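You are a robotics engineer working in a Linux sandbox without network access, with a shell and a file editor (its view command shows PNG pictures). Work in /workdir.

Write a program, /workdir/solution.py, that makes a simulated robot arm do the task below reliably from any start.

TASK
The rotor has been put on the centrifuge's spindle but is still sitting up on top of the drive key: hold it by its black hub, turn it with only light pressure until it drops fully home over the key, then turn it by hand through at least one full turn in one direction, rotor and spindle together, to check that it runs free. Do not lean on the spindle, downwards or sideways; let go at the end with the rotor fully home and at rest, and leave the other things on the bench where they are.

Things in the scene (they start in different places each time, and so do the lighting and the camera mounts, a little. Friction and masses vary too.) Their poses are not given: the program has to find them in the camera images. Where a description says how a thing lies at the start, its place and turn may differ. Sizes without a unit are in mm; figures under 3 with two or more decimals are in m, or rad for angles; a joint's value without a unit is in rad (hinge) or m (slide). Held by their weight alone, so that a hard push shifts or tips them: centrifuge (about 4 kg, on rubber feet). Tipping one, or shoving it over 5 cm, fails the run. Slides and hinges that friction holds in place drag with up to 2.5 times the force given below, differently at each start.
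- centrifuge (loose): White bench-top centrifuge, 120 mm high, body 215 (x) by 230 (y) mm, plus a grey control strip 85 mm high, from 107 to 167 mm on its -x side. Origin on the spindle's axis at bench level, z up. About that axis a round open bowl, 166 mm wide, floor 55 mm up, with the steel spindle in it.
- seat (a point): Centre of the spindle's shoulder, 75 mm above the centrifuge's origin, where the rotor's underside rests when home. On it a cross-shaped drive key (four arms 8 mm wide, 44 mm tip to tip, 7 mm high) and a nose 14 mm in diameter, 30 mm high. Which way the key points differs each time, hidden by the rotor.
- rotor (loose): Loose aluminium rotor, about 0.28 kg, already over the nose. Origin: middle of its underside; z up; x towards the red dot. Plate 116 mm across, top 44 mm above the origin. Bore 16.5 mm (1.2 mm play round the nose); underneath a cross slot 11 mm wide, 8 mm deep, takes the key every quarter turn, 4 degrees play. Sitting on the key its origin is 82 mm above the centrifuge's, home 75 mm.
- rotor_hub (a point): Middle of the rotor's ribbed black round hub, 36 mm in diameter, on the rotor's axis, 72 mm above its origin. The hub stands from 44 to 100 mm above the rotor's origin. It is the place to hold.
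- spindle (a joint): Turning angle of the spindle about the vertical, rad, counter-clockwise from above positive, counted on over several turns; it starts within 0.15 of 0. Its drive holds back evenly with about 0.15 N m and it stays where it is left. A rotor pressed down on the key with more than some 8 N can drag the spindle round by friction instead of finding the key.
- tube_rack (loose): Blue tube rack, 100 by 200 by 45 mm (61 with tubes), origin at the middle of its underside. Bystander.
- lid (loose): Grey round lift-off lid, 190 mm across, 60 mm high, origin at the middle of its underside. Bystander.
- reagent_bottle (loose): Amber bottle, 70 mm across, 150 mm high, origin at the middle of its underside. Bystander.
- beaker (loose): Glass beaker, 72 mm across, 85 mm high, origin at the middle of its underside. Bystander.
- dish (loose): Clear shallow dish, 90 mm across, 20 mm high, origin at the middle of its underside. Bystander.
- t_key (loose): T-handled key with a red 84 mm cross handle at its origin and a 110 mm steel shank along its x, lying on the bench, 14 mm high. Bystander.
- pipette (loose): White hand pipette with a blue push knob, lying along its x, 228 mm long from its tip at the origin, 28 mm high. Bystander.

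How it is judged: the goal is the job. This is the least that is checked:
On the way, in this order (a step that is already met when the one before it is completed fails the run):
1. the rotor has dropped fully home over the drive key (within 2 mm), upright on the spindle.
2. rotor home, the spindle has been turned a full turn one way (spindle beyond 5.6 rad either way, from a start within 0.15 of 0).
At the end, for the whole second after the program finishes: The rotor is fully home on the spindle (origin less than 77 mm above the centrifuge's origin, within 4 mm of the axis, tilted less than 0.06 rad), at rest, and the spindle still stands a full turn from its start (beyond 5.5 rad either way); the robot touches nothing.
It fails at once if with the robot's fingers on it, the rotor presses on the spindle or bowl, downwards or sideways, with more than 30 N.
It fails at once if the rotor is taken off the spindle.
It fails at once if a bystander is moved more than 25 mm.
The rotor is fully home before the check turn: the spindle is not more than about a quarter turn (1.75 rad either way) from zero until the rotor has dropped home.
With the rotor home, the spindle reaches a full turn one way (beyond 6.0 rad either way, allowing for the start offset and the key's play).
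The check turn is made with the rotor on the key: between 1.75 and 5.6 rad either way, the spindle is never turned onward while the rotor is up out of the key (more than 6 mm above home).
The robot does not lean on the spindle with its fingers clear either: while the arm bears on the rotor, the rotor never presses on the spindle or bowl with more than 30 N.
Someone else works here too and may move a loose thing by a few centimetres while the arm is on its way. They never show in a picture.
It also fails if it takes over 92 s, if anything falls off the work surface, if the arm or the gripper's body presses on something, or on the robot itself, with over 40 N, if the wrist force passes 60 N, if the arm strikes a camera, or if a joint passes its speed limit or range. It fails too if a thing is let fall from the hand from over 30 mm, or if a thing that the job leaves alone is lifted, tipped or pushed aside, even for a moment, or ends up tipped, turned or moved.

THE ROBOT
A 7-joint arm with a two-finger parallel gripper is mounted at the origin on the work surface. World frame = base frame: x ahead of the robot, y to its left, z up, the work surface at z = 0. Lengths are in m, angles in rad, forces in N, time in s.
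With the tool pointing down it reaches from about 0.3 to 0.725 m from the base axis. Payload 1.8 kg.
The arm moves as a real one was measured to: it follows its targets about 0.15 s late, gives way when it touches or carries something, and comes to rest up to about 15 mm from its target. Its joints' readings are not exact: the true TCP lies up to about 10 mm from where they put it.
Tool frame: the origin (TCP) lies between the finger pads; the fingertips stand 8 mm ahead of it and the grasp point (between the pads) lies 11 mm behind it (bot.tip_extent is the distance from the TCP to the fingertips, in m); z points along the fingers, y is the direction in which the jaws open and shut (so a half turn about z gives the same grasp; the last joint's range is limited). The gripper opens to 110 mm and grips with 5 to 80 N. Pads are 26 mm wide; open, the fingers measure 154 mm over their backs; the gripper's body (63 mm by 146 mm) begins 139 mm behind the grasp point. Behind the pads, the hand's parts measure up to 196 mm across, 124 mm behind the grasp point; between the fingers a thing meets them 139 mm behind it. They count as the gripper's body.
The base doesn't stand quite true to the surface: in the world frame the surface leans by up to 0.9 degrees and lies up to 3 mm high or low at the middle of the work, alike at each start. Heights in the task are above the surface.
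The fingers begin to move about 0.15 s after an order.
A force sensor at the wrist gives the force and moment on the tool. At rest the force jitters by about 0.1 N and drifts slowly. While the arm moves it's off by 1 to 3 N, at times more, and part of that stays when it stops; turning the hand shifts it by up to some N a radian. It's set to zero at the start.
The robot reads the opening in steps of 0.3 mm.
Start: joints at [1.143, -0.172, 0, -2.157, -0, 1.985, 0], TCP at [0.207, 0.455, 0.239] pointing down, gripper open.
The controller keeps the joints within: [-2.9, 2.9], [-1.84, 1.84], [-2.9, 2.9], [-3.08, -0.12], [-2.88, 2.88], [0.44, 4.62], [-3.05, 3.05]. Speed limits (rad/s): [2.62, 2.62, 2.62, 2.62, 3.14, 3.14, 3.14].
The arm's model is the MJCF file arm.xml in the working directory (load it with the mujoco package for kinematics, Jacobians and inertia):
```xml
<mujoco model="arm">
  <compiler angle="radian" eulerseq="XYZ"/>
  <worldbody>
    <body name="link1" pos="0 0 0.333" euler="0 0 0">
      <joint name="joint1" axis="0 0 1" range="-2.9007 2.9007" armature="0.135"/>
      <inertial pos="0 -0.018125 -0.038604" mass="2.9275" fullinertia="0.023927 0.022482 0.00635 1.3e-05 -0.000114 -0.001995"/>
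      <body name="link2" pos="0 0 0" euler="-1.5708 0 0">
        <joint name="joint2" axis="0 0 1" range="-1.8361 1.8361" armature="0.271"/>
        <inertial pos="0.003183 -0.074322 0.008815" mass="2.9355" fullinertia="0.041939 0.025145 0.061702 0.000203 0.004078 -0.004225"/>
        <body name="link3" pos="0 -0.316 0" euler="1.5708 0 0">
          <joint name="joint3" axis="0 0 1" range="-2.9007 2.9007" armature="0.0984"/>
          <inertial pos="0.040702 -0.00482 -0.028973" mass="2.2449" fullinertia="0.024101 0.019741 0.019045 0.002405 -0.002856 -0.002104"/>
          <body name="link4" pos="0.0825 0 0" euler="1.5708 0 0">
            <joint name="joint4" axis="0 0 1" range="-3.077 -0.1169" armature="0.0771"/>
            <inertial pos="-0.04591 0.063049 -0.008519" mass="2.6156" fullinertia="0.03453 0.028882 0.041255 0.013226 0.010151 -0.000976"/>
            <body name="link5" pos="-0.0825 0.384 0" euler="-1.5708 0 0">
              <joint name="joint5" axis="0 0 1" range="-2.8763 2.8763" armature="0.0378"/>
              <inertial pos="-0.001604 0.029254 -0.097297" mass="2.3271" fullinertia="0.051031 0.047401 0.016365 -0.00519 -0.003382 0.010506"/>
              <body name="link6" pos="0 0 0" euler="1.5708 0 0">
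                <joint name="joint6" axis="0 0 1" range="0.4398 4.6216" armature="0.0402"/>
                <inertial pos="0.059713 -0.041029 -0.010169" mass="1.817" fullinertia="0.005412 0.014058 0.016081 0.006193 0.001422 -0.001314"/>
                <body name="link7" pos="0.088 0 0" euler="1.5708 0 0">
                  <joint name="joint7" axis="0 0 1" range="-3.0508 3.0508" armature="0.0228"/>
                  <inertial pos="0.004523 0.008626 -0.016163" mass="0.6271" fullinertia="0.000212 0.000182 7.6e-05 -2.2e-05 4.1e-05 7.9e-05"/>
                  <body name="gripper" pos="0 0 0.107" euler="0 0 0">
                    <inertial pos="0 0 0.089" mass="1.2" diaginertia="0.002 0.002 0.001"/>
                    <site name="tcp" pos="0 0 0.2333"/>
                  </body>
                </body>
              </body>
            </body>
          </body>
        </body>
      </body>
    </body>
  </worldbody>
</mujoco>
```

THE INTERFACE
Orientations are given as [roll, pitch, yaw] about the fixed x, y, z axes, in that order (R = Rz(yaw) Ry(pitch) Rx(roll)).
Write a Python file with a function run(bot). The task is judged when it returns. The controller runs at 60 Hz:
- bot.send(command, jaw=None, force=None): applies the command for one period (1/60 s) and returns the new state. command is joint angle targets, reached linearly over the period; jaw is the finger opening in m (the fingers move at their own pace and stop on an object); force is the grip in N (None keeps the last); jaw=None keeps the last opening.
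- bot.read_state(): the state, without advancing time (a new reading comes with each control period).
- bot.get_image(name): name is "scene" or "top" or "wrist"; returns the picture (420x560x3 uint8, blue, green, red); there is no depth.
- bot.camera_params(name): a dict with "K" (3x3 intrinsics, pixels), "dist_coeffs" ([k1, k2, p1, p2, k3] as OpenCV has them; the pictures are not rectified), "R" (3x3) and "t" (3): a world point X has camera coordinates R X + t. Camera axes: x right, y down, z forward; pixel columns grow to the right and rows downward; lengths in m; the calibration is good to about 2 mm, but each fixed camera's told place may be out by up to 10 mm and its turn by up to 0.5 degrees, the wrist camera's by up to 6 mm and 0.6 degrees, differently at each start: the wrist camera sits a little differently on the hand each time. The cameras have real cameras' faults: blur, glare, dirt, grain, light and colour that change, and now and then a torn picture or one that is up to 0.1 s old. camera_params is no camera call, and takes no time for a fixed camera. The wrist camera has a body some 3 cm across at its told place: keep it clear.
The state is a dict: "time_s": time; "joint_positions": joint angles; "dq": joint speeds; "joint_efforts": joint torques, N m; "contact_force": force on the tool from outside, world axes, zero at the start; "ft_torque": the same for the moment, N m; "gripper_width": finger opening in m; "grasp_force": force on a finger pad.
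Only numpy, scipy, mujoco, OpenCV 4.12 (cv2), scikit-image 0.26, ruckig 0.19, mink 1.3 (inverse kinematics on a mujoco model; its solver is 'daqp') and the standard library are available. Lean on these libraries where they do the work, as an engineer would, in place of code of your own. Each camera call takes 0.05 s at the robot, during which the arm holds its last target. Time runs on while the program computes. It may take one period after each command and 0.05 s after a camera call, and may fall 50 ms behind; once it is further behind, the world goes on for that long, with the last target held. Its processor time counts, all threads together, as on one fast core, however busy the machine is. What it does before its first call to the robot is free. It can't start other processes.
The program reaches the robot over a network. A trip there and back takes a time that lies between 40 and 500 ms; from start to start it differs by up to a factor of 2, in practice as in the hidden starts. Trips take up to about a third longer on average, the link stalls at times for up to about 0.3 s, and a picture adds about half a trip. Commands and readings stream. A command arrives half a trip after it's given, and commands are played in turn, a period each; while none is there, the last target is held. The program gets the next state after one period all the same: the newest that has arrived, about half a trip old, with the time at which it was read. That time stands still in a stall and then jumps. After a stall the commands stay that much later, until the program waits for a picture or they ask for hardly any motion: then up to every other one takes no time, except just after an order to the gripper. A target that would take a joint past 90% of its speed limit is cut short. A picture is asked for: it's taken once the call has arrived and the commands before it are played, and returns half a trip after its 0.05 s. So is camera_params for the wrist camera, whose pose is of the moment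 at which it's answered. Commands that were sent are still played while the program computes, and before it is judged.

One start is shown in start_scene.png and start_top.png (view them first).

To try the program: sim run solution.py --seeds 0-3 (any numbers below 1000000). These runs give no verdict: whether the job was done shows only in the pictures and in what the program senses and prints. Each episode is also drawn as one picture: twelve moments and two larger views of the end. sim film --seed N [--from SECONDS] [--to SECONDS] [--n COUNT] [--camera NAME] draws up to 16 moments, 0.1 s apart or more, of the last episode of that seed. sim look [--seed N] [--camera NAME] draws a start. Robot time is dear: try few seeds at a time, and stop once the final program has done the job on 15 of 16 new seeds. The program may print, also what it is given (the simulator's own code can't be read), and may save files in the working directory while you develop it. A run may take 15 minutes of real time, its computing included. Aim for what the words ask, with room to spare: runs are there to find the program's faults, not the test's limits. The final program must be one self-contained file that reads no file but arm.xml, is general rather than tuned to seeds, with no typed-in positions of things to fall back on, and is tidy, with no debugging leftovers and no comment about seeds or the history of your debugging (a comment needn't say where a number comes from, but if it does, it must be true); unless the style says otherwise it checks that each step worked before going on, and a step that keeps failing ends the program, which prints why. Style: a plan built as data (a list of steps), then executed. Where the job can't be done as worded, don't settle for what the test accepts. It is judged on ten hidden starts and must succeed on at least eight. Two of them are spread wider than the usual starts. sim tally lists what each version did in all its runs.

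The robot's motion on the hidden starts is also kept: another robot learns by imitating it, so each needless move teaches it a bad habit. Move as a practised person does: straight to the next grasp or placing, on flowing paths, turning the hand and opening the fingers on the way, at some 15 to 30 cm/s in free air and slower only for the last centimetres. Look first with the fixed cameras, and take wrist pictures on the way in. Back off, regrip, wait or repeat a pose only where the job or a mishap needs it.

View /workdir/start_scene.png

View /workdir/start_top.png

```bash
cd /workdir; ls -la; sim --help; sim run --help; sim look --help; sim film --help; nproc
```

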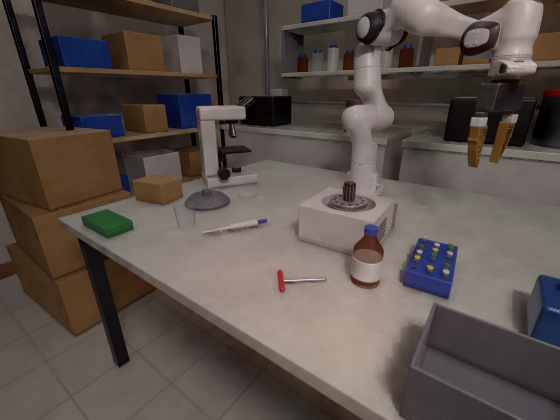

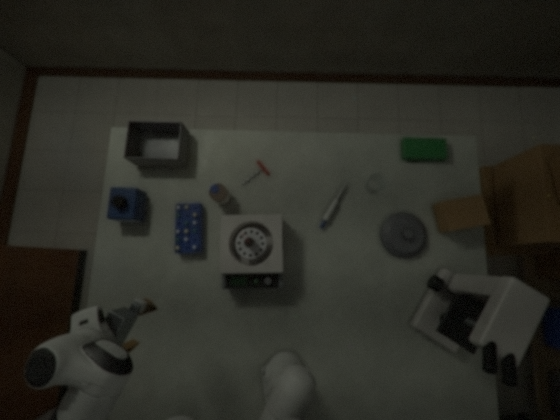

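```text
total 528
drwxr-xr-x  3 agent agent   4096 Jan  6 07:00 .
drwxr-xr-x 23 root  root    4096 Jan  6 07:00 ..
-rw-r--r--  1 agent agent   2521 Jan  1  1970 arm.xml
drwxr-xr-x  2 agent agent   4096 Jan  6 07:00 pics
-rw-r--r--  1 agent agent 251372 Jan  1  1970 start_scene.png
-rw-r--r--  1 agent agent 267764 Jan  1  1970 start_top.png
usage: sim [-h] {run,look,film,tally} ...

positional arguments:
  {run,look,film,tally}

options:
  -h, --help            show this help message and exit
usage: sim run [-h] [--seeds SEEDS] [--film] program

positional arguments:
  program

options:
  -h, --help     show this help message and exit
  --seeds SEEDS
  --film
usage: sim look [-h] [--seed SEED] [--camera CAMERA]

options:
  -h, --help       show this help message and exit
  --seed SEED
  --camera CAMERA
usage: sim film [-h] [--seed SEED] [--from START] [--to STOP] [--n N]
                [--camera CAMERA]

options:
  -h, --help       show this help message and exit
  --seed SEED
  --from START
  --to STOP
  --n N
  --camera CAMERA
4
```

```bash
cd /workdir; for s in 0 1 2; do sim look --seed $s; done; sim look --seed 0 --camera wrist; ls pics; python -c "import matplotlib; print('mpl')"; sim tally
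```

```text
picture: /workdir/pics/look_1.png
picture: /workdir/pics/look_2.png
picture: /workdir/pics/look_3.png
picture: /workdir/pics/look_4.png
look_1.png
look_2.png
look_3.png
look_4.png
no runs yet
Traceback (most recent call last):
  File "<string>", line 1, in <module>
    import matplotlib; print('mpl')
    ^^^^^^^^^^^^^^^^^
ModuleNotFoundError: No module named 'matplotlib'
```

View /workdir/pics/look_1.png

View /workdir/pics/look_2.png

View /workdir/pics/look_4.png

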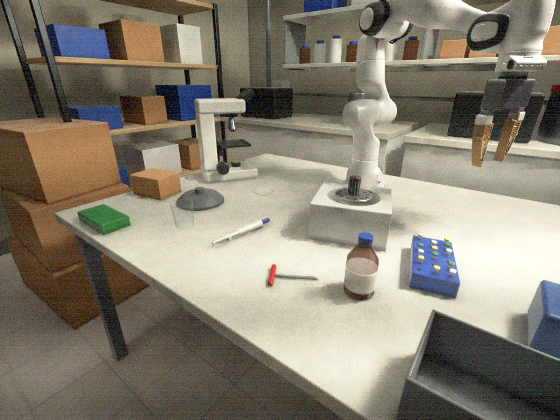

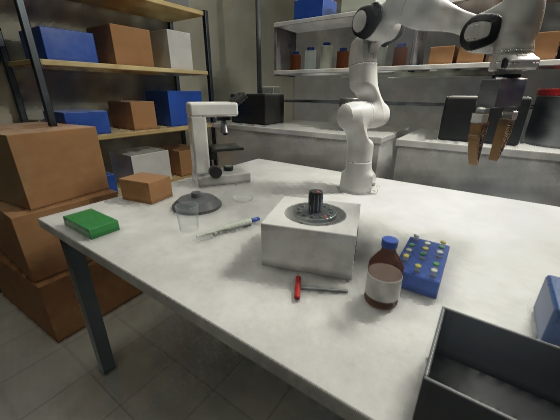

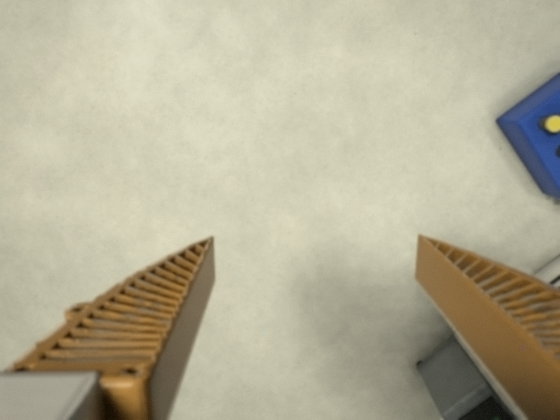

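```bash
cd /workdir; mkdir -p dev; cat > dev/probe.py <<'E'
import numpy as np, pickle, time, os, glob
def run(bot):
    d={}
    s=bot.read_state(); print(s, bot.tip_extent, [a for a in dir(bot) if a[0]!='_'])
    for n in ("top","scene","wrist"):
        d[n]=bot.get_image(n); t=bot.read_state()['time_s']; d[n+'_p']=bot.camera_params(n); print(n,t,bot.read_state()['time_s'])
    d['s']=s
    k=len(glob.glob('/workdir/dev/p_*.pkl'))
    pickle.dump(d,open(f'/workdir/dev/p_{k}_{os.getpid()}.pkl','wb'))
    if k==0: print({n:d[n+'_p'] for n in ("top","scene","wrist")})
E
sim run dev/probe.py --seeds 0-7; ls dev pics
```

```text
seed 0: ran (2.14 s)
  peaks (forces smoothed over 0.04 s; joint_speed as a share of its limit): {'wrist_N': 0.04, 'joint_speed': 0.0}
  printed:
    {'time_s': 0.0, 'joint_positions': array([ 1.14297815e+00, -1.66944050e-01,  4.18435387e-05, -2.15597380e+00,
           -9.38032480e-08,  1.98531056e+00,  4.10725809e-05]), 'dq': array([-0.00127649, -0.0010851 , -0.00094549, -0.00032349,  0.00068373,
            0.00255619,  0.00041654]), 'joint_efforts': array([ -0.07187053, -28.01825597,  -0.20245933,  25.76447055,
             0.73874416,   2.78355815,  -0.03829295]), 'contact_force': array([0., 0., 0.]), 'ft_torque': array([-0.00218841, -0.00141554, -0.00329171]), 'grasp_force': 0.0, 'gripper_width': 0.110403} 0.008 ['Unreachable', 'camera_params', 'get_image', 'read_state', 'send', 'tip_extent']
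    top 0.1667 0.1667
    scene 0.3917 0.3917
    wrist 0.65 0.7667
seed 1: ran (1.95 s)
  peaks (forces smoothed over 0.04 s; joint_speed as a share of its limit): {'wrist_N': 0.04, 'joint_speed': 0.0}
  printed:
    {'time_s': 0.0, 'joint_positions': array([ 1.14300458e+00, -1.66919831e-01,  4.98934216e-06, -2.15600010e+00,
            7.37137732e-06,  1.98538046e+00, -1.11614598e-05]), 'dq': array([-0.00108116, -0.00058903,  0.00160301,  0.00083209,  0.00085141,
            0.00154226,  0.00079923]), 'joint_efforts': array([ -0.06624764, -27.97641634,  -0.1823455 ,  25.81427595,
             0.77601438,   2.7996275 ,  -0.03894804]), 'contact_force': array([0., 0., 0.]), 'ft_torque': array([ 0.00324829, -0.00743195,  0.00219882]), 'grasp_force': 0.0, 'gripper_width': 0.110403} 0.008 ['Unreachable', 'camera_params', 'get_image', 'read_state', 'send', 'tip_extent']
    top 0.125 0.125
    scene 0.3333 0.3333
    wrist 0.525 0.6083
    {'top': {'K': array([[304.75666667,   0.        , 287.94666667],
           [  0.        , 304.75666667, 209.08      ],
           [  0.        ,   0.        ,   1.        ]]), 'dist_coeffs': array([0., 0., 0., 0., 0.]), 'R': array([[-0.04035464, -0.99917521, -0.00451796],
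           [-0.97753127,  0.04041593, -0.2068796 ],
           [ 0.20689156, -0.0039321 , -0.97835598]]), 't': array([0.02259777, 0.63724802, 1.14412572])}, 'scene': {'K': array([[294.62222222,   0.        , 279.5       ],
           [  0.        , 294.62222222, 209.5       ],
           [  0.        ,   0.        ,   1.        ]]), 'dist_coeffs': array([ 0.003 , -0.0001,  0.    ,  0.    ,  0.    ]), 'R': array([[-0.57198139,  0.82024965,  0.00527246],
           [ 0.30085951,  0.21576825, -0.92893897],
           [-0.7630995 , -0.52974953, -0.37019533]]), 't': array([ 0.3562752 , -0.09935719,  1.36594514])}, 'wrist': {'K': array([[426.60333333,   0.        , 278.35666667],
           [  0.        , 426.60333333, 206.09333333],
           [  0.        ,   0.        ,   1.        ]]), 'dist_coeffs': array([0., 0., 0., 0., 0.]), 'R': array([[ 9.09011713e-01, -4.16770499e-01, -2.40133516e-04],
           [-4.04275239e-01, -8.81898229e-01,  2.42522257e-01],
           [-1.01287896e-01, -2.20358493e-01, -9.70145812e-01]]), 't': array([0.02047863, 0.45341315, 0.57678685])}}
seed 2: ran (1.98 s)
  peaks (forces smoothed over 0.04 s; joint_speed as a share of its limit): {'wrist_N': 0.04, 'joint_speed': 0.0}
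  printed:
    {'time_s': 0.0, 'joint_positions': array([ 1.14304015e+00, -1.66918926e-01,  2.19858411e-05, -2.15597626e+00,
           -2.13800941e-05,  1.98540166e+00,  6.45026605e-06]), 'dq': array([ 8.91971645e-04, -5.60674524e-05,  9.61284577e-04, -1.29731184e-03,
            6.86510061e-04,  8.60680881e-04,  3.86320365e-04]), 'joint_efforts': array([ -0.07262533, -28.01482037,  -0.24487814,  25.76401417,
             0.75020658,   2.78639775,  -0.08354912]), 'contact_force': array([0., 0., 0.]), 'ft_torque': array([ 0.00081807,  0.00426793, -0.00232448]), 'grasp_force': 0.0, 'gripper_width': 0.110403} 0.008 ['Unreachable', 'camera_params', 'get_image', 'read_state', 'send', 'tip_extent']
    top 0.225 0.225
    scene 0.3667 0.3667
    wrist 0.55 0.6333
seed 3: ran (1.95 s)
  peaks (forces smoothed over 0.04 s; joint_speed as a share of its limit): {'wrist_N': 0.04, 'joint_speed': 0.0}
  printed:
    {'time_s': 0.0, 'joint_positions': array([ 1.14301452e+00, -1.66923681e-01, -4.40885717e-06, -2.15597926e+00,
            4.29387334e-05,  1.98536653e+00,  1.47833147e-05]), 'dq': array([ 1.94713799e-04,  2.07564292e-04, -1.02830278e-04, -9.86300599e-04,
            3.93518646e-05, -2.84434245e-04,  2.12124600e-04]), 'joint_efforts': array([ -0.0301472 , -27.99695341,  -0.22303412,  25.72580401,
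             0.74911882,   2.81068252,  -0.03021593]), 'contact_force': array([0., 0., 0.]), 'ft_torque': array([-0.00216188, -0.0030054 , -0.00459579]), 'grasp_force': 0.0, 'gripper_width': 0.110403} 0.008 ['Unreachable', 'camera_params', 'get_image', 'read_state', 'send', 'tip_extent']
    top 0.1417 0.1417
    scene 0.325 0.325
    wrist 0.5167 0.6
seed 4: ran (2.1 s)
  peaks (forces smoothed over 0.04 s; joint_speed as a share of its limit): {'wrist_N': 0.04, 'joint_speed': 0.0}
  printed:
    {'time_s': 0.0, 'joint_positions': array([ 1.14301081e+00, -1.66918718e-01,  1.45234292e-05, -2.15595807e+00,
            1.28839477e-05,  1.98536473e+00, -4.25638314e-05]), 'dq': array([-3.26925243e-04, -1.12506910e-03, -4.52465979e-04, -8.45350843e-06,
            5.51663561e-04,  2.60746671e-04,  2.08661213e-04]), 'joint_efforts': array([ -0.05761045, -28.04868139,  -0.23832368,  25.77168708,
             0.73008545,   2.84147878,  -0.09368477]), 'contact_force': array([0., 0., 0.]), 'ft_torque': array([ 0.00853629, -0.00613112,  0.009167  ]), 'grasp_force': 0.0, 'gripper_width': 0.110403} 0.008 ['Unreachable', 'camera_params', 'get_image', 'read_state', 'send', 'tip_extent']
    top 0.1833 0.1833
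    scene 0.4 0.4
    wrist 0.6083 0.75
seed 5: ran (2.07 s)
  peaks (forces smoothed over 0.04 s; joint_speed as a share of its limit): {'wrist_N': 0.04, 'joint_speed': 0.0}
  printed:
    {'time_s': 0.0, 'joint_positions': array([ 1.14301651e+00, -1.66946740e-01,  7.65195072e-06, -2.15601956e+00,
            1.79040948e-05,  1.98533153e+00, -5.05678493e-05]), 'dq': array([-0.00059589, -0.00171596,  0.00056698, -0.00034431,  0.00062815,
           -0.0011564 , -0.00056581]), 'joint_efforts': array([-4.01592451e-02, -2.80588435e+01, -1.99976997e-01,  2.57065455e+01,
            7.22535392e-01,  2.77600694e+00, -2.12188233e-02]), 'contact_force': array([0., 0., 0.]), 'ft_torque': array([-0.00072141,  0.001931  ,  0.00309541]), 'grasp_force': 0.0, 'gripper_width': 0.110403} 0.008 ['Unreachable', 'camera_params', 'get_image', 'read_state', 'send', 'tip_extent']
    top 0.1167 0.1167
    scene 0.4667 0.4667
    wrist 0.6333 0.7167
seed 6: ran (1.87 s)
  peaks (forces smoothed over 0.04 s; joint_speed as a share of its limit): {'wrist_N': 0.04, 'joint_speed': 0.0}
  printed:
    {'time_s': 0.0, 'joint_positions': array([ 1.14297578e+00, -1.66951080e-01,  6.69743858e-06, -2.15599060e+00,
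           -3.01624576e-05,  1.98539710e+00, -4.84443161e-06]), 'dq': array([ 1.47344792e-04, -1.22963953e-03, -2.65486528e-04,  9.03506594e-05,
            3.11226213e-04,  1.79136492e-04,  3.35161421e-04]), 'joint_efforts': array([-2.21284113e-02, -2.79785844e+01, -2.00673757e-01,  2.57719762e+01,
            7.04047525e-01,  2.80784419e+00, -6.81596574e-02]), 'contact_force': array([0., 0., 0.]), 'ft_torque': array([0.00375549, 0.00136666, 0.00174182]), 'grasp_force': 0.0, 'gripper_width': 0.110403} 0.008 ['Unreachable', 'camera_params', 'get_image', 'read_state', 'send', 'tip_extent']
    top 0.1333 0.1333
    scene 0.2917 0.2917
    wrist 0.4583 0.5417
seed 7: ran (2.16 s)
  peaks (forces smoothed over 0.04 s; joint_speed as a share of its limit): {'wrist_N': 0.04, 'joint_speed': 0.0}
  printed:
    {'time_s': 0.0, 'joint_positions': array([ 1.14298546e+00, -1.66917817e-01,  1.06673818e-06, -2.15602971e+00,
            1.30969810e-05,  1.98534008e+00, -6.23351440e-06]), 'dq': array([ 0.00011975, -0.00041464,  0.00125697, -0.00108903,  0.00053159,
            0.00105091, -0.00029156]), 'joint_efforts': array([ 1.39802495e-02, -2.80438322e+01, -2.70259525e-01,  2.58106944e+01,
            7.27009167e-01,  2.73857628e+00, -3.52178206e-02]), 'contact_force': array([0., 0., 0.]), 'ft_torque': array([-0.00458423,  0.00306999,  0.00831679]), 'grasp_force': 0.0, 'gripper_width': 0.110403} 0.008 ['Unreachable', 'camera_params', 'get_image', 'read_state', 'send', 'tip_extent']
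    top 0.1667 0.1667
    scene 0.4167 0.4167
    wrist 0.675 0.8083
8 run
dev:
p_0_1162.pkl
p_1_1161.pkl
p_2_1163.pkl
p_3_1164.pkl
p_4_1795.pkl
p_5_1789.pkl
p_6_1791.pkl
p_7_1798.pkl
probe.py

pics:
look_1.png
look_2.png
look_3.png
look_4.png
```

```bash
cd /workdir; cat > dev/v.py <<'E'
import pickle,glob,cv2,numpy as np,mujoco
np.set_printoptions(precision=4,suppress=True)
m=mujoco.MjModel.from_xml_path('arm.xml');dd=mujoco.MjData(m)
T=[];S=[]
for f in sorted(glob.glob('dev/p_*.pkl')):
    d=pickle.load(open(f,'rb'))
    dd.qpos[:]=d['s']['joint_positions'];mujoco.mj_kinematics(m,dd)
    p=dd.site_xpos[0];R=dd.site_xmat[0].reshape(3,3)
    w=d['wrist_p'];print(f,R.T@(-w['R'].T@w['t']-p),(w['R']@R).ravel(), w['K'][0],w['dist_coeffs'])
    for n in('top','scene'):print('  ',n,-d[n+'_p']['R'].T@d[n+'_p']['t'])
    T.append(cv2.resize(d['top'][140:340,170:370],None,fx=2,fy=2,interpolation=cv2.INTER_CUBIC))
    S.append(cv2.resize(d['scene'][130:330,240:440],None,fx=2,fy=2,interpolation=cv2.INTER_CUBIC))
print(p,R)
cv2.imwrite('dev/a.png',np.vstack([np.hstack(T[:4]),np.hstack(T[4:])]))
cv2.imwrite('dev/b.png',np.vstack([np.hstack(S[:4]),np.hstack(S[4:])]))
E
python dev/v.py
```

View /workdir/dev/a.png

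View /workdir/dev/b.png

```text
dev/p_0_1162.pkl [ 0.079  -0.0191 -0.2128] [-0.0021  1.      0.0002 -0.971  -0.002  -0.2389 -0.2389 -0.0007  0.971 ] [426.6033   0.     278.3567] [0. 0. 0. 0. 0.]
   top [0.3871 0.0013 1.2513]
   scene [1.276  0.4528 0.4115]
dev/p_1_1161.pkl [ 0.079  -0.0191 -0.2128] [-0.0022  1.      0.0003 -0.971  -0.002  -0.239  -0.239  -0.0008  0.971 ] [426.6033   0.     278.3567] [0. 0. 0. 0. 0.]
   top [0.4021 0.0164 1.2609]
   scene [1.2896 0.4826 0.4352]
dev/p_2_1163.pkl [ 0.079  -0.0191 -0.2128] [-0.0021  1.      0.0002 -0.971  -0.002  -0.2389 -0.2389 -0.0007  0.971 ] [426.6033   0.     278.3567] [0. 0. 0. 0. 0.]
   top [ 0.4095 -0.0109  1.2334]
   scene [1.2717 0.4734 0.4536]
dev/p_3_1164.pkl [ 0.079  -0.0191 -0.2128] [-0.0021  1.      0.0002 -0.971  -0.002  -0.2389 -0.2389 -0.0007  0.971 ] [426.6033   0.     278.3567] [0. 0. 0. 0. 0.]
   top [ 0.4147 -0.0001  1.261 ]
   scene [1.2902 0.4681 0.4369]
dev/p_4_1795.pkl [ 0.079  -0.0192 -0.2128] [-0.0021  1.      0.0003 -0.971  -0.002  -0.239  -0.239  -0.0008  0.971 ] [426.6033   0.     278.3567] [0. 0. 0. 0. 0.]
   top [ 0.4245 -0.0132  1.247 ]
   scene [1.2743 0.4709 0.4455]
dev/p_5_1789.pkl [ 0.079  -0.0191 -0.2128] [-0.0022  1.      0.0002 -0.971  -0.002  -0.239  -0.239  -0.0007  0.971 ] [426.6033   0.     278.3567] [0. 0. 0. 0. 0.]
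   top [ 0.389  -0.0123  1.253 ]
   scene [1.2873 0.492  0.4398]
dev/p_6_1791.pkl [ 0.079  -0.0191 -0.2128] [-0.0022  1.      0.0002 -0.971  -0.002  -0.2389 -0.2389 -0.0007  0.971 ] [426.6033   0.     278.3567] [0. 0. 0. 0. 0.]
   top [0.3991 0.0118 1.2417]
   scene [1.2799 0.4636 0.4378]
dev/p_7_1798.pkl [ 0.079  -0.0192 -0.2128] [-0.0021  1.      0.0002 -0.9711 -0.002  -0.2389 -0.2389 -0.0007  0.9711] [426.6033   0.     278.3567] [0. 0. 0. 0. 0.]
   top [ 0.3829 -0.0103  1.2365]
   scene [1.2647 0.4592 0.4121]
[0.2074 0.4549 0.2371] [[ 0.4149  0.9099 -0.0016]
 [ 0.9099 -0.4149 -0.0034]
 [-0.0038 -0.     -1.    ]]
```

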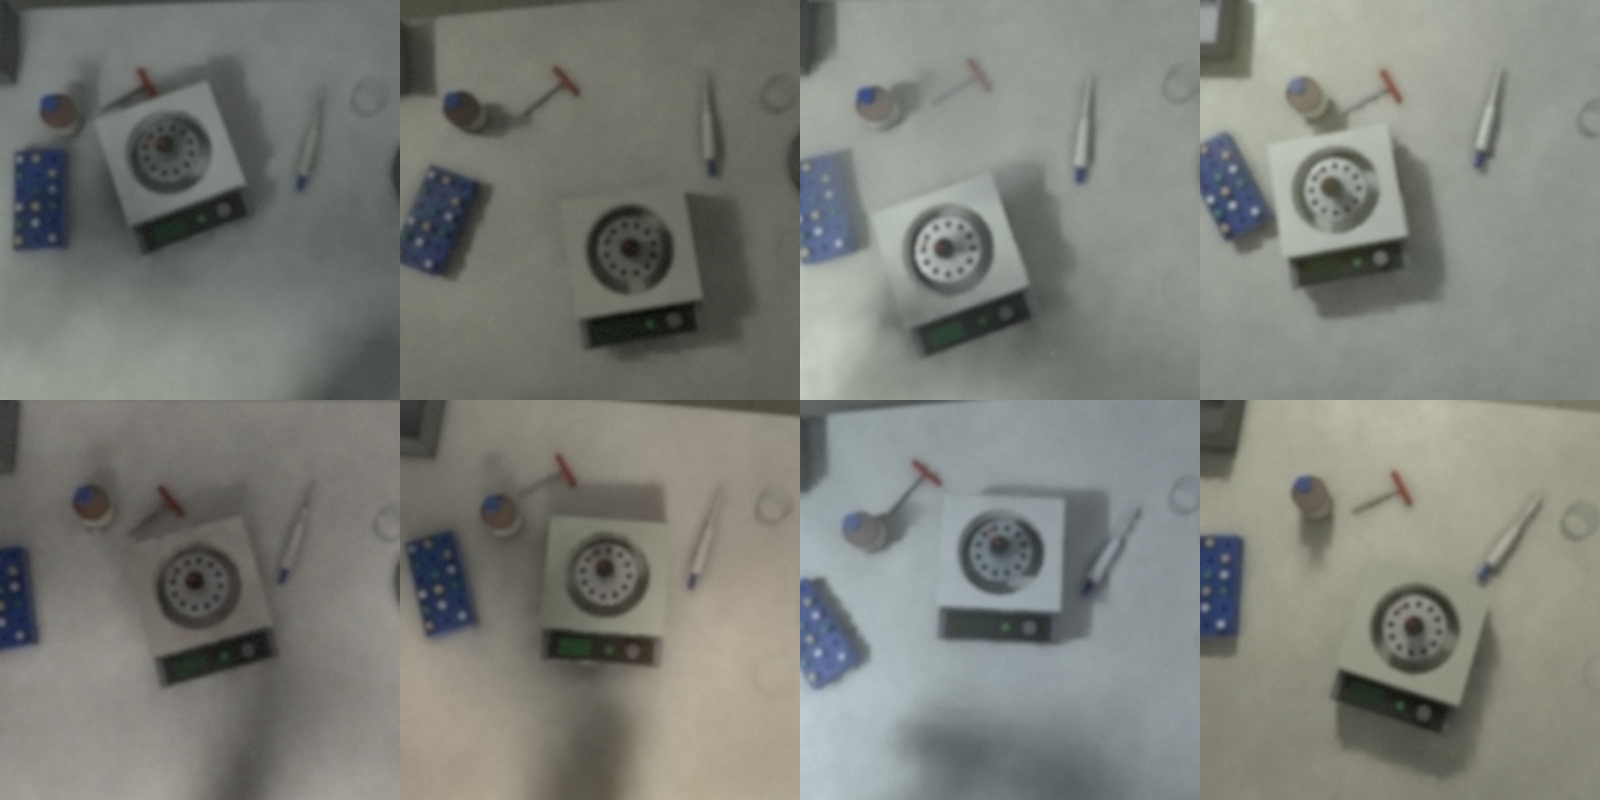

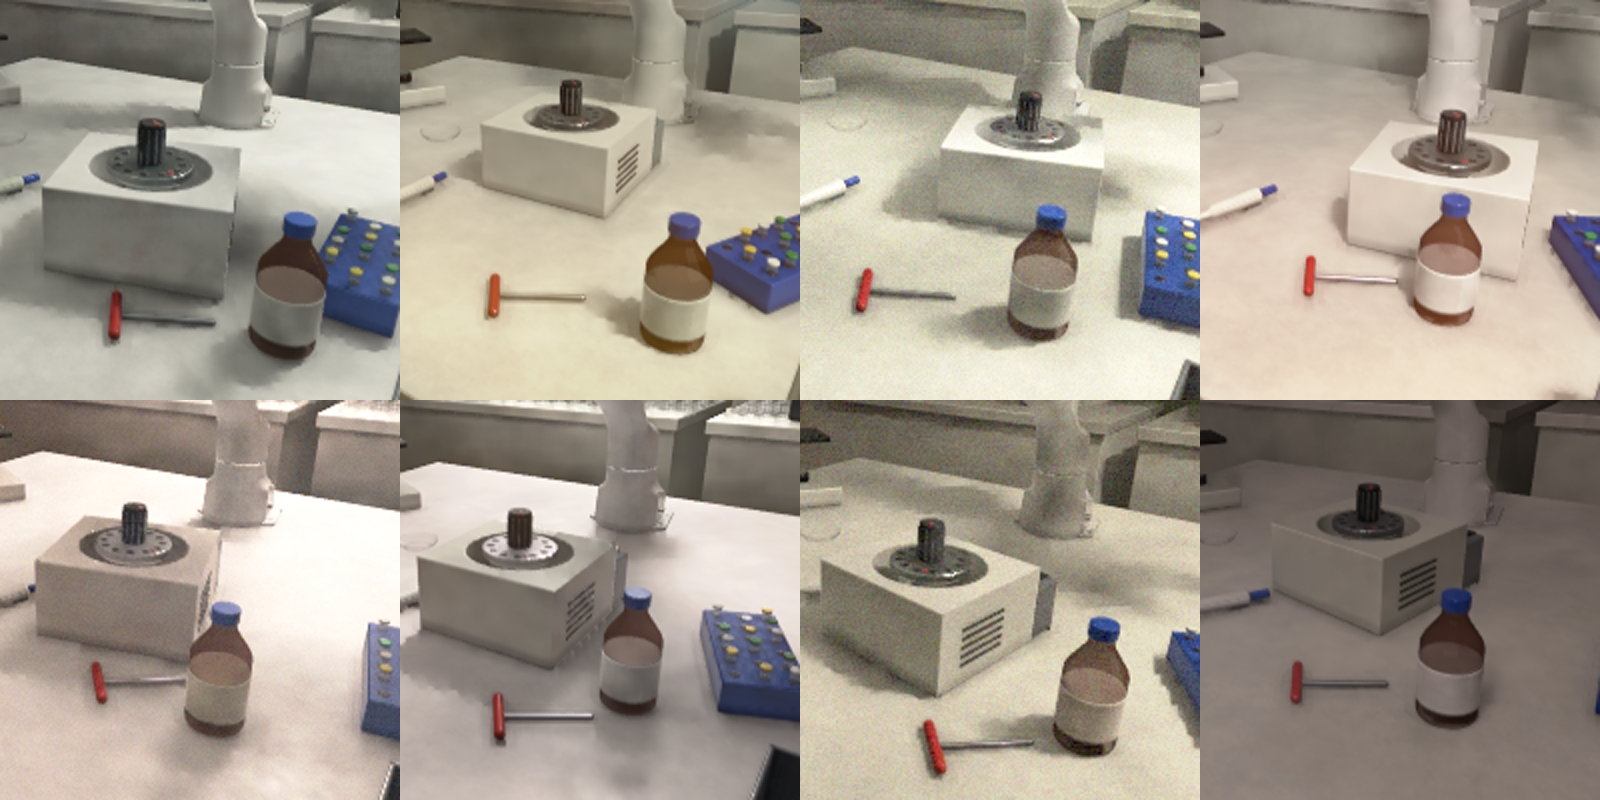

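```bash
cd /workdir; cat > dev/v2.py <<'E'
import pickle,glob,cv2,numpy as np
T=[]
for f in sorted(glob.glob('dev/p_*.pkl')):
    d=pickle.load(open(f,'rb'))
    T.append(cv2.resize(d['wrist'][200:340,150:500],None,fx=2,fy=2,interpolation=cv2.INTER_CUBIC))
cv2.imwrite('dev/a.png',np.hstack([np.vstack(T[:4]),np.vstack(T[4:])]))
K=d['wrist_p']['K'];Rc=np.array([-0.0021,1.,0.0002,-0.971,-0.002,-0.2389,-0.2389,-0.0007,0.971]).reshape(3,3)
for y in(-.0552,.0552):
    v=K@Rc@(np.array([0,y,.008])-[.079,-.0191,-.2128]);print(v/v[2])
E
python dev/v2.py
```

View /workdir/dev/a.png

```text
[212.72835539 250.03837272   1.        ]
[414.65084188 249.64904606   1.        ]
```

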